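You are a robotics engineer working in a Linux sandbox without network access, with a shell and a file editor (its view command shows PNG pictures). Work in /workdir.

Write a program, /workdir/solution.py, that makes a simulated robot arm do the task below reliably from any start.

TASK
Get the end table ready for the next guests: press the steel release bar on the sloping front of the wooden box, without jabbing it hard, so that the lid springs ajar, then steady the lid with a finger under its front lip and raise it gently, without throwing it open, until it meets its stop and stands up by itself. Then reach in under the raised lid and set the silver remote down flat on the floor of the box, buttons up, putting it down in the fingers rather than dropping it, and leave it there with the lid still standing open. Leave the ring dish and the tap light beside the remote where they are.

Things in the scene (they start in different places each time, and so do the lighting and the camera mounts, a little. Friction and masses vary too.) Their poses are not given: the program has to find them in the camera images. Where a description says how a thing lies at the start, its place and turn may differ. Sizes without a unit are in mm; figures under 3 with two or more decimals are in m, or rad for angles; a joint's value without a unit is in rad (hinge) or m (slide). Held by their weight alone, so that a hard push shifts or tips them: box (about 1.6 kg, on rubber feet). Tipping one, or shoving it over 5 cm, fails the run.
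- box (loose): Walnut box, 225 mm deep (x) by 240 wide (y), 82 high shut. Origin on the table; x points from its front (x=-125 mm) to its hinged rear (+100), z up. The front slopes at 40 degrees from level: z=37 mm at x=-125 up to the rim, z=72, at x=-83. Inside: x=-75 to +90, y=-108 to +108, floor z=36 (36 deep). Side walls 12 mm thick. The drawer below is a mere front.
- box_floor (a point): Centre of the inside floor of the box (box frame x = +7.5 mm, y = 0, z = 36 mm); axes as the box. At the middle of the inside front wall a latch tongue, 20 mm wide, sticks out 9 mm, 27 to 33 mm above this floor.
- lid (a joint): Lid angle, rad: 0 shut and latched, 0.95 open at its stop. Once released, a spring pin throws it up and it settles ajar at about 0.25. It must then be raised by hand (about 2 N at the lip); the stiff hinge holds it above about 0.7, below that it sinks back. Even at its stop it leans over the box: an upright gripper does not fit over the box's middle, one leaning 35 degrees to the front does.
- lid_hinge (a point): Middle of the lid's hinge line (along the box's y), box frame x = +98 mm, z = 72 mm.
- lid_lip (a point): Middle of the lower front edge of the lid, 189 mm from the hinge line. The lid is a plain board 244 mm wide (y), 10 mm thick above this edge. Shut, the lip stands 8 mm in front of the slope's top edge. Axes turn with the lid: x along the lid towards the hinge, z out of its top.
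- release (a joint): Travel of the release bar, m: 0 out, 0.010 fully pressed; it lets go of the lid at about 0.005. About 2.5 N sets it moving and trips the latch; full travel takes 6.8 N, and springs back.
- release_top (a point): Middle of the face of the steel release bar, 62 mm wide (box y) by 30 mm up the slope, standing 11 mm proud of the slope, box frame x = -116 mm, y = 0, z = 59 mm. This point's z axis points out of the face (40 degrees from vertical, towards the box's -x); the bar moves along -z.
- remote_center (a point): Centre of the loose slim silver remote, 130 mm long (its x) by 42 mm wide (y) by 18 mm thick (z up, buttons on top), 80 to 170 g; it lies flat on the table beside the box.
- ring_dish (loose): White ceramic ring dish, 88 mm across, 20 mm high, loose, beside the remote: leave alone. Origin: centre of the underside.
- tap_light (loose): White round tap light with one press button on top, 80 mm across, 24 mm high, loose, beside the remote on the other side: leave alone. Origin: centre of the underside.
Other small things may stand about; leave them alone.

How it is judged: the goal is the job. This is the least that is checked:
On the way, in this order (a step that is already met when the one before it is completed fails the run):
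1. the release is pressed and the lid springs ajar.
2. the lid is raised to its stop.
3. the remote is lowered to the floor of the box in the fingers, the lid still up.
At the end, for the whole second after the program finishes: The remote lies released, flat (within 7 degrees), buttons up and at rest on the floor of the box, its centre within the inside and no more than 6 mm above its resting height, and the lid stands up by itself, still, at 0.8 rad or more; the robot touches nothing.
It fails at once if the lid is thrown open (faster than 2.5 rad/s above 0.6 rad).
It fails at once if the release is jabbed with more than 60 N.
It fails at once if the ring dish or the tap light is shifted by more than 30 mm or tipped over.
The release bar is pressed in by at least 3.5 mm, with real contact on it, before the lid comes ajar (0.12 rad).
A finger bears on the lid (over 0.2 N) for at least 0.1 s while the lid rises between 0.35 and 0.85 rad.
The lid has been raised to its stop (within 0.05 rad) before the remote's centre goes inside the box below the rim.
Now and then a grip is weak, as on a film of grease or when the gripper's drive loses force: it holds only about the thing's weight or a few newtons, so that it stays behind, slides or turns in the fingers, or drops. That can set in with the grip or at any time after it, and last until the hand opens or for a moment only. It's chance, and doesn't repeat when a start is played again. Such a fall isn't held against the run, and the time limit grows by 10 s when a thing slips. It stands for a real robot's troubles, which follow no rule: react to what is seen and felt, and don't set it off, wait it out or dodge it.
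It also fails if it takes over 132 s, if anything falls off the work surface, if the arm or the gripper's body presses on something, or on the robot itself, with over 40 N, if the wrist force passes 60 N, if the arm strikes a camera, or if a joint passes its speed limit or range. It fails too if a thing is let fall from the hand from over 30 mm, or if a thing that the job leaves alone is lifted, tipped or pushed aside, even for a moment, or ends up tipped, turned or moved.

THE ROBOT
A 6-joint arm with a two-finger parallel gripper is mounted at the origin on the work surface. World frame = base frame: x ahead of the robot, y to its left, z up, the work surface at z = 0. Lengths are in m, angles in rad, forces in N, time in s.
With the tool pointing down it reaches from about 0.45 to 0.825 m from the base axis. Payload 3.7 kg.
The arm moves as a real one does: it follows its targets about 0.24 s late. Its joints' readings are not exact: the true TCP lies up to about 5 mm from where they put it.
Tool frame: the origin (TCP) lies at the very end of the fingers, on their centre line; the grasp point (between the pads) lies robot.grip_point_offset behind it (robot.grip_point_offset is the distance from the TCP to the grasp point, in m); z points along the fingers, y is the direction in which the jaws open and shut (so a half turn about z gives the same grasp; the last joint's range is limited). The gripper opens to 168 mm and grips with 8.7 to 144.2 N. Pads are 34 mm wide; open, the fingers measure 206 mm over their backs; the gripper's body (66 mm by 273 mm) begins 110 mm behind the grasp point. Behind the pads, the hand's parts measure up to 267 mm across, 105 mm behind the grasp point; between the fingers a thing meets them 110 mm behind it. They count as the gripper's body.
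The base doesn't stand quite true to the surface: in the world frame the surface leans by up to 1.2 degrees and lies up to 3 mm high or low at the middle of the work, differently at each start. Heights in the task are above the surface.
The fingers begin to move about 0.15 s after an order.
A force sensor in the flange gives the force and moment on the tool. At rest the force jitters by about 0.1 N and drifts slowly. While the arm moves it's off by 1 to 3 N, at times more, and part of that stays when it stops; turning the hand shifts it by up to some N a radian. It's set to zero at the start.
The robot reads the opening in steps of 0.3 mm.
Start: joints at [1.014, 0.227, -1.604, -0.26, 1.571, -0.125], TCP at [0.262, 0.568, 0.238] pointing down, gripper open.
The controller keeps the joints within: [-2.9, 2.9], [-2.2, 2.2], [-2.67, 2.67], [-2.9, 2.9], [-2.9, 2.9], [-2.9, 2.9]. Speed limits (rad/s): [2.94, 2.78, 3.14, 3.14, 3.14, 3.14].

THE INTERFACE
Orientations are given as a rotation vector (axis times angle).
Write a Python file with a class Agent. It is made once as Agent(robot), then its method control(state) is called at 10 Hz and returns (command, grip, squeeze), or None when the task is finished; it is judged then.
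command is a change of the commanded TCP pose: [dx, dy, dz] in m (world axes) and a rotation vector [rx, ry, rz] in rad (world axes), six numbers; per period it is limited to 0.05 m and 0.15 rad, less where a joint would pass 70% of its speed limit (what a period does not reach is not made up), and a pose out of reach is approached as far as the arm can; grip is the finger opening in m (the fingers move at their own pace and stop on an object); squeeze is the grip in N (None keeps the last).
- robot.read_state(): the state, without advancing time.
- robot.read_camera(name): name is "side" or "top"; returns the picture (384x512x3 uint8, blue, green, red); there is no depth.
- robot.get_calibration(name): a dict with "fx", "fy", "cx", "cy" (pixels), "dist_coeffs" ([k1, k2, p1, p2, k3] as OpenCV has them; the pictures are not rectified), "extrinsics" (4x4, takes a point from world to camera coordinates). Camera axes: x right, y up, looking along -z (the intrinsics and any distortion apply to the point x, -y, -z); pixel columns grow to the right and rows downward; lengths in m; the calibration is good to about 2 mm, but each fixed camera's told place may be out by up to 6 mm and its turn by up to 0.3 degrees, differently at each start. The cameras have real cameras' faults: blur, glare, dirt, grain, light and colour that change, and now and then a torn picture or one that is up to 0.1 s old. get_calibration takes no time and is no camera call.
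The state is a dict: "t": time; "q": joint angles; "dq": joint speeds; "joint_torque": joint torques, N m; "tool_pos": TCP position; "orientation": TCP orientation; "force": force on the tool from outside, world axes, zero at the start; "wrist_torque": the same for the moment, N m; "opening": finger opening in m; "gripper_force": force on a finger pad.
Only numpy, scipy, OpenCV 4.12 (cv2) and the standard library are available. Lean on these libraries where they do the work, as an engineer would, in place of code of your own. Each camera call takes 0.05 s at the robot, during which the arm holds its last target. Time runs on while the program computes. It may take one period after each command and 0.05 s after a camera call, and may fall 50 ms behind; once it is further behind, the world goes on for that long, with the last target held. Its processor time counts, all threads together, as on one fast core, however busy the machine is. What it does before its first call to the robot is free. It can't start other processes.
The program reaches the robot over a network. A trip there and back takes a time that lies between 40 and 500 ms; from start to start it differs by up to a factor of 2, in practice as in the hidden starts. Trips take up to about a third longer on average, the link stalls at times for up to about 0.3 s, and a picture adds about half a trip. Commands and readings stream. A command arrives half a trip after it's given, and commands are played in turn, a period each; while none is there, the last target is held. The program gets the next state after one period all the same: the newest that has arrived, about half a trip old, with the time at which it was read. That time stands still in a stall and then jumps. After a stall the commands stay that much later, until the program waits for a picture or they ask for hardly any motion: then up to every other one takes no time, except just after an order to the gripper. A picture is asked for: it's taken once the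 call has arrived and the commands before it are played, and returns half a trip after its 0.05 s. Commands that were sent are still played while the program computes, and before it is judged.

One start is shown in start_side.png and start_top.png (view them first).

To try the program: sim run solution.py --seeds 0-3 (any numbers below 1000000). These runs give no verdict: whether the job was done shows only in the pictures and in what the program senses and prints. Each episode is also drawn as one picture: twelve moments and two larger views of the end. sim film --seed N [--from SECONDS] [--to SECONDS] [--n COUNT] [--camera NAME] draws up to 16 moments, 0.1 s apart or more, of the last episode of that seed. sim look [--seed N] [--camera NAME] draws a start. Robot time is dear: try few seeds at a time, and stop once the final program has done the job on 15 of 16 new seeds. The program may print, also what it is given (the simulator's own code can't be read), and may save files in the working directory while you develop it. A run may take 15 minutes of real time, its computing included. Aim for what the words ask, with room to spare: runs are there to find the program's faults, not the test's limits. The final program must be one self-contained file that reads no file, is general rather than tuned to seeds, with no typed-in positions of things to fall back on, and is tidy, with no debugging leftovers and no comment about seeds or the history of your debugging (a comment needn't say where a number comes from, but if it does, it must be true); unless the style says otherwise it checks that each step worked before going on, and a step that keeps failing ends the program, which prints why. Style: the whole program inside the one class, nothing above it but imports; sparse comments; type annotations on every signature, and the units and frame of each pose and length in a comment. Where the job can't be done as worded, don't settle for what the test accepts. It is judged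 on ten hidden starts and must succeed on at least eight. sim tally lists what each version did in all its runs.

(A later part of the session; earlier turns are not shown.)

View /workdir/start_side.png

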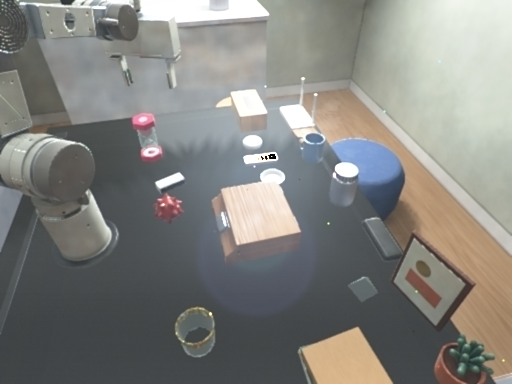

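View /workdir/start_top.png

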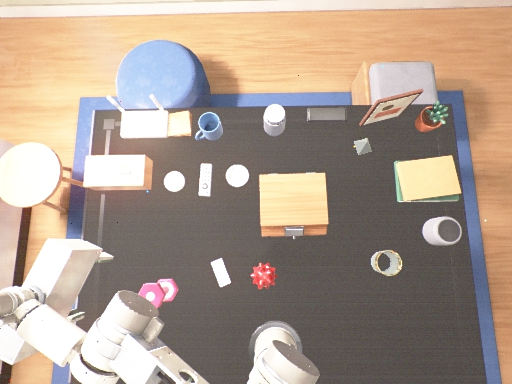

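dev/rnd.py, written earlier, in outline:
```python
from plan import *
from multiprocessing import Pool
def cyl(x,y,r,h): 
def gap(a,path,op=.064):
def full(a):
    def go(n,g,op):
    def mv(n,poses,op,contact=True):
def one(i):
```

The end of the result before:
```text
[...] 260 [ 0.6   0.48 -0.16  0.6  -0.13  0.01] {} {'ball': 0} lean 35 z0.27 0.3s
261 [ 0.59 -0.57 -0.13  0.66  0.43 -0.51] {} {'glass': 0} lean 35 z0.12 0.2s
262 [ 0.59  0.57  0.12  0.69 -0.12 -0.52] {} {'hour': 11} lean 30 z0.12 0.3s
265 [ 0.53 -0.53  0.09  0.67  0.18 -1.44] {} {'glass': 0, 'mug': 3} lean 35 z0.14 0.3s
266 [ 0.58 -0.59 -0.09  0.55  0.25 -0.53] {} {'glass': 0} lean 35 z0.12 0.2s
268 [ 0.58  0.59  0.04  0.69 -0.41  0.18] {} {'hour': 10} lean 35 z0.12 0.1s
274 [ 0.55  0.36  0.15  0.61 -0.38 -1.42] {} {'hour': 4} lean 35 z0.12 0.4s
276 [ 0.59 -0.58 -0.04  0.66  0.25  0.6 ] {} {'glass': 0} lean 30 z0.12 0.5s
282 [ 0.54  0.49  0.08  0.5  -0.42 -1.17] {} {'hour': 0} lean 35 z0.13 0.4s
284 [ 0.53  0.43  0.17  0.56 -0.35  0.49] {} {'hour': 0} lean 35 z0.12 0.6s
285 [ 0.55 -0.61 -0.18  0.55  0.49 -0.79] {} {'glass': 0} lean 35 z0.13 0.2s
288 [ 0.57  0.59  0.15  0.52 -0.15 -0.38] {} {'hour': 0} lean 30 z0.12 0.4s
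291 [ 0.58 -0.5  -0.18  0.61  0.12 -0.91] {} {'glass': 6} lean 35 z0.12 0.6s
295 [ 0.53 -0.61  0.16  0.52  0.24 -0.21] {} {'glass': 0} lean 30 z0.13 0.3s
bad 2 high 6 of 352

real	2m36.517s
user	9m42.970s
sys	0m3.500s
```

```bash
cd /workdir; cat > dev/why.py <<'E'
from rnd import *
import rnd
def gap2(a,path,op=.064):
    S=a.solids(op); out={}
    for q in path:
        u,f,w,h=a.links(q); tb=a.apply(np.linalg.inv(a.frames()['box']),h[:3,3])
        for k,P in REAL.items():
            for nm,T,C in(('hand',h,S['hand']),('wrist',w,S['wrist']),('fore',f,S['fore'])):
                L=(P-T[:3,3])@T[:3,:3]
                for j,(lo,hi) in enumerate(C):
                    d=np.linalg.norm(np.maximum(np.maximum(lo-L,L-hi),0),axis=1).min()
                    if d<.008: out.setdefault((k,nm+str(j)),[]).append((round(d*1e3),(tb*1e3).round().tolist(),round(np.degrees(np.arccos(-h[2,2]))),round(w[2,3],3)))
    for k,v in out.items(): print('   ',k,len(v),min(v),v[-1])
    return {}
rnd.gap=gap2
out=[]
for k in(5,8,13,30,34,44,46,51):
    print(k); a=load(k); print('  ',np.round(a.plan_lift(),2)); full(a)
    row=[]
    for n in('top','side'):
        v=np.clip(a.pictures[n],0,255).astype('u1')
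        for P in REAL.values():
            for u in a.project(n,a.view(n,a.x),P[-16:]): cv2.circle(v,(int(u[0]),int(u[1])),1,(0,255,0),-1)
        row.append(v[80:])
    out.append(np.hstack(row))
for i in(2,15,56,59,63): print(i); one(i)
cv2.imwrite('m1.png',np.vstack([np.hstack(out[i:i+2]) for i in range(0,8,2)]))
E
OMP_NUM_THREADS=1 python3 dev/why.py
```

View /workdir/m1.png

```text
5
   [-0.06  0.21]
    ('glass', 'hand3') 2 (4, [-121.0, -65.0, 107.0], 34, np.float64(0.363)) (4, [-121.0, -65.0, 107.0], 34, np.float64(0.363))
8
   [ 0.06 -0.  ]
    ('hour', 'hand4') 2 (1, [-119.0, 65.0, 103.0], 32, np.float64(0.282)) (7, [-106.0, 65.0, 93.0], 32, np.float64(0.27))
    ('hour', 'hand0') 2 (4, [-87.0, 65.0, 89.0], 32, np.float64(0.263)) (4, [-87.0, 65.0, 89.0], 32, np.float64(0.263))
    ('hour', 'hand2') 1 (0, [-106.0, 65.0, 93.0], 32, np.float64(0.27)) (0, [-106.0, 65.0, 93.0], 32, np.float64(0.27))
13
   [-0.06  0.56]
    ('ball', 'wrist0') 1 (6, [21.0, 343.0, 28.0], 35, np.float64(0.163)) (6, [21.0, 343.0, 28.0], 35, np.float64(0.163))
30
   [ 0.06 -0.21]
    ('hour', 'hand0') 3 (0, [-121.0, 65.0, 107.0], 34, np.float64(0.318)) (0, [-121.0, 65.0, 107.0], 34, np.float64(0.318))
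    ('hour', 'hand2') 2 (3, [-121.0, 65.0, 107.0], 34, np.float64(0.318)) (3, [-121.0, 65.0, 107.0], 34, np.float64(0.318))
34
   [-0.06  0.  ]
    ('glass', 'hand3') 8 (0, [-132.0, 0.0, 68.0], 0, np.float64(0.381)) (1, [-87.0, -65.0, 89.0], 32, np.float64(0.334))
44
   [ 0.06 -0.38]
    ('hour', 'hand0') 6 (0, [-129.0, 23.0, 105.0], 22, np.float64(0.382)) (0, [-91.0, 65.0, 95.0], 39, np.float64(0.31))
    ('hour', 'hand2') 5 (0, [-124.0, 42.0, 107.0], 30, np.float64(0.36)) (0, [-109.0, 65.0, 99.0], 39, np.float64(0.319))
    ('hour', 'hand4') 4 (0, [-123.0, 65.0, 109.0], 39, np.float64(0.333)) (7, [-109.0, 65.0, 99.0], 39, np.float64(0.319))
46
   [ 0.06 -0.  ]
    ('ball', 'wrist0') 1 (0, [50.0, -408.0, 13.0], 35, np.float64(0.147)) (0, [50.0, -408.0, 13.0], 35, np.float64(0.147))
51
   [-0.06  0.  ]
    ('jar', 'hand0') 2 (0, [87.0, 379.0, 28.0], 35, np.float64(0.324)) (0, [87.0, 379.0, 31.0], 35, np.float64(0.327))
2
    ('glass', 'hand3') 5 (0, [-108.0, -65.0, 96.0], 34, np.float64(0.345)) (0, [-89.0, -65.0, 93.0], 34, np.float64(0.336))
15
    ('glass', 'hand3') 4 (0, [-132.0, 0.0, 68.0], 0, np.float64(0.381)) (5, [-121.0, -43.0, 103.0], 23, np.float64(0.377))
    ('glass', 'hand4') 4 (0, [-106.0, -65.0, 93.0], 32, np.float64(0.334)) (8, [-87.0, -65.0, 89.0], 32, np.float64(0.325))
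56
    ('hour', 'hand4') 6 (0, [-121.0, 65.0, 107.0], 34, np.float64(0.335)) (2, [-83.0, 65.0, 107.0], 34, np.float64(0.326))
    ('hour', 'hand2') 3 (0, [-121.0, 65.0, 107.0], 34, np.float64(0.335)) (0, [-83.0, 65.0, 107.0], 34, np.float64(0.326))
    ('hour', 'hand0') 1 (0, [-94.0, 65.0, 86.0], 34, np.float64(0.307)) (0, [-94.0, 65.0, 86.0], 34, np.float64(0.307))
59
    ('hour', 'hand4') 3 (0, [-119.0, 65.0, 103.0], 32, np.float64(0.296)) (0, [-106.0, 65.0, 93.0], 32, np.float64(0.283))
    ('hour', 'hand2') 3 (0, [-106.0, 65.0, 93.0], 32, np.float64(0.283)) (0, [-87.0, 65.0, 89.0], 32, np.float64(0.275))
    ('hour', 'hand0') 2 (3, [-87.0, 65.0, 89.0], 32, np.float64(0.275)) (3, [-87.0, 65.0, 89.0], 32, np.float64(0.275))
    ('ball', 'wrist0') 1 (1, [219.0, -390.0, 13.0], 35, np.float64(0.144)) (1, [219.0, -390.0, 13.0], 35, np.float64(0.144))
63
    ('glass', 'hand3') 4 (0, [-132.0, 0.0, 68.0], 0, np.float64(0.381)) (0, [-106.0, -65.0, 93.0], 32, np.float64(0.321))
    ('glass', 'hand4') 2 (0, [-106.0, -65.0, 93.0], 32, np.float64(0.321)) (0, [-106.0, -65.0, 93.0], 32, np.float64(0.321))
    ('ball', 'wrist0') 1 (0, [129.0, 435.0, 13.0], 35, np.float64(0.154)) (0, [129.0, 435.0, 13.0], 35, np.float64(0.154))
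```

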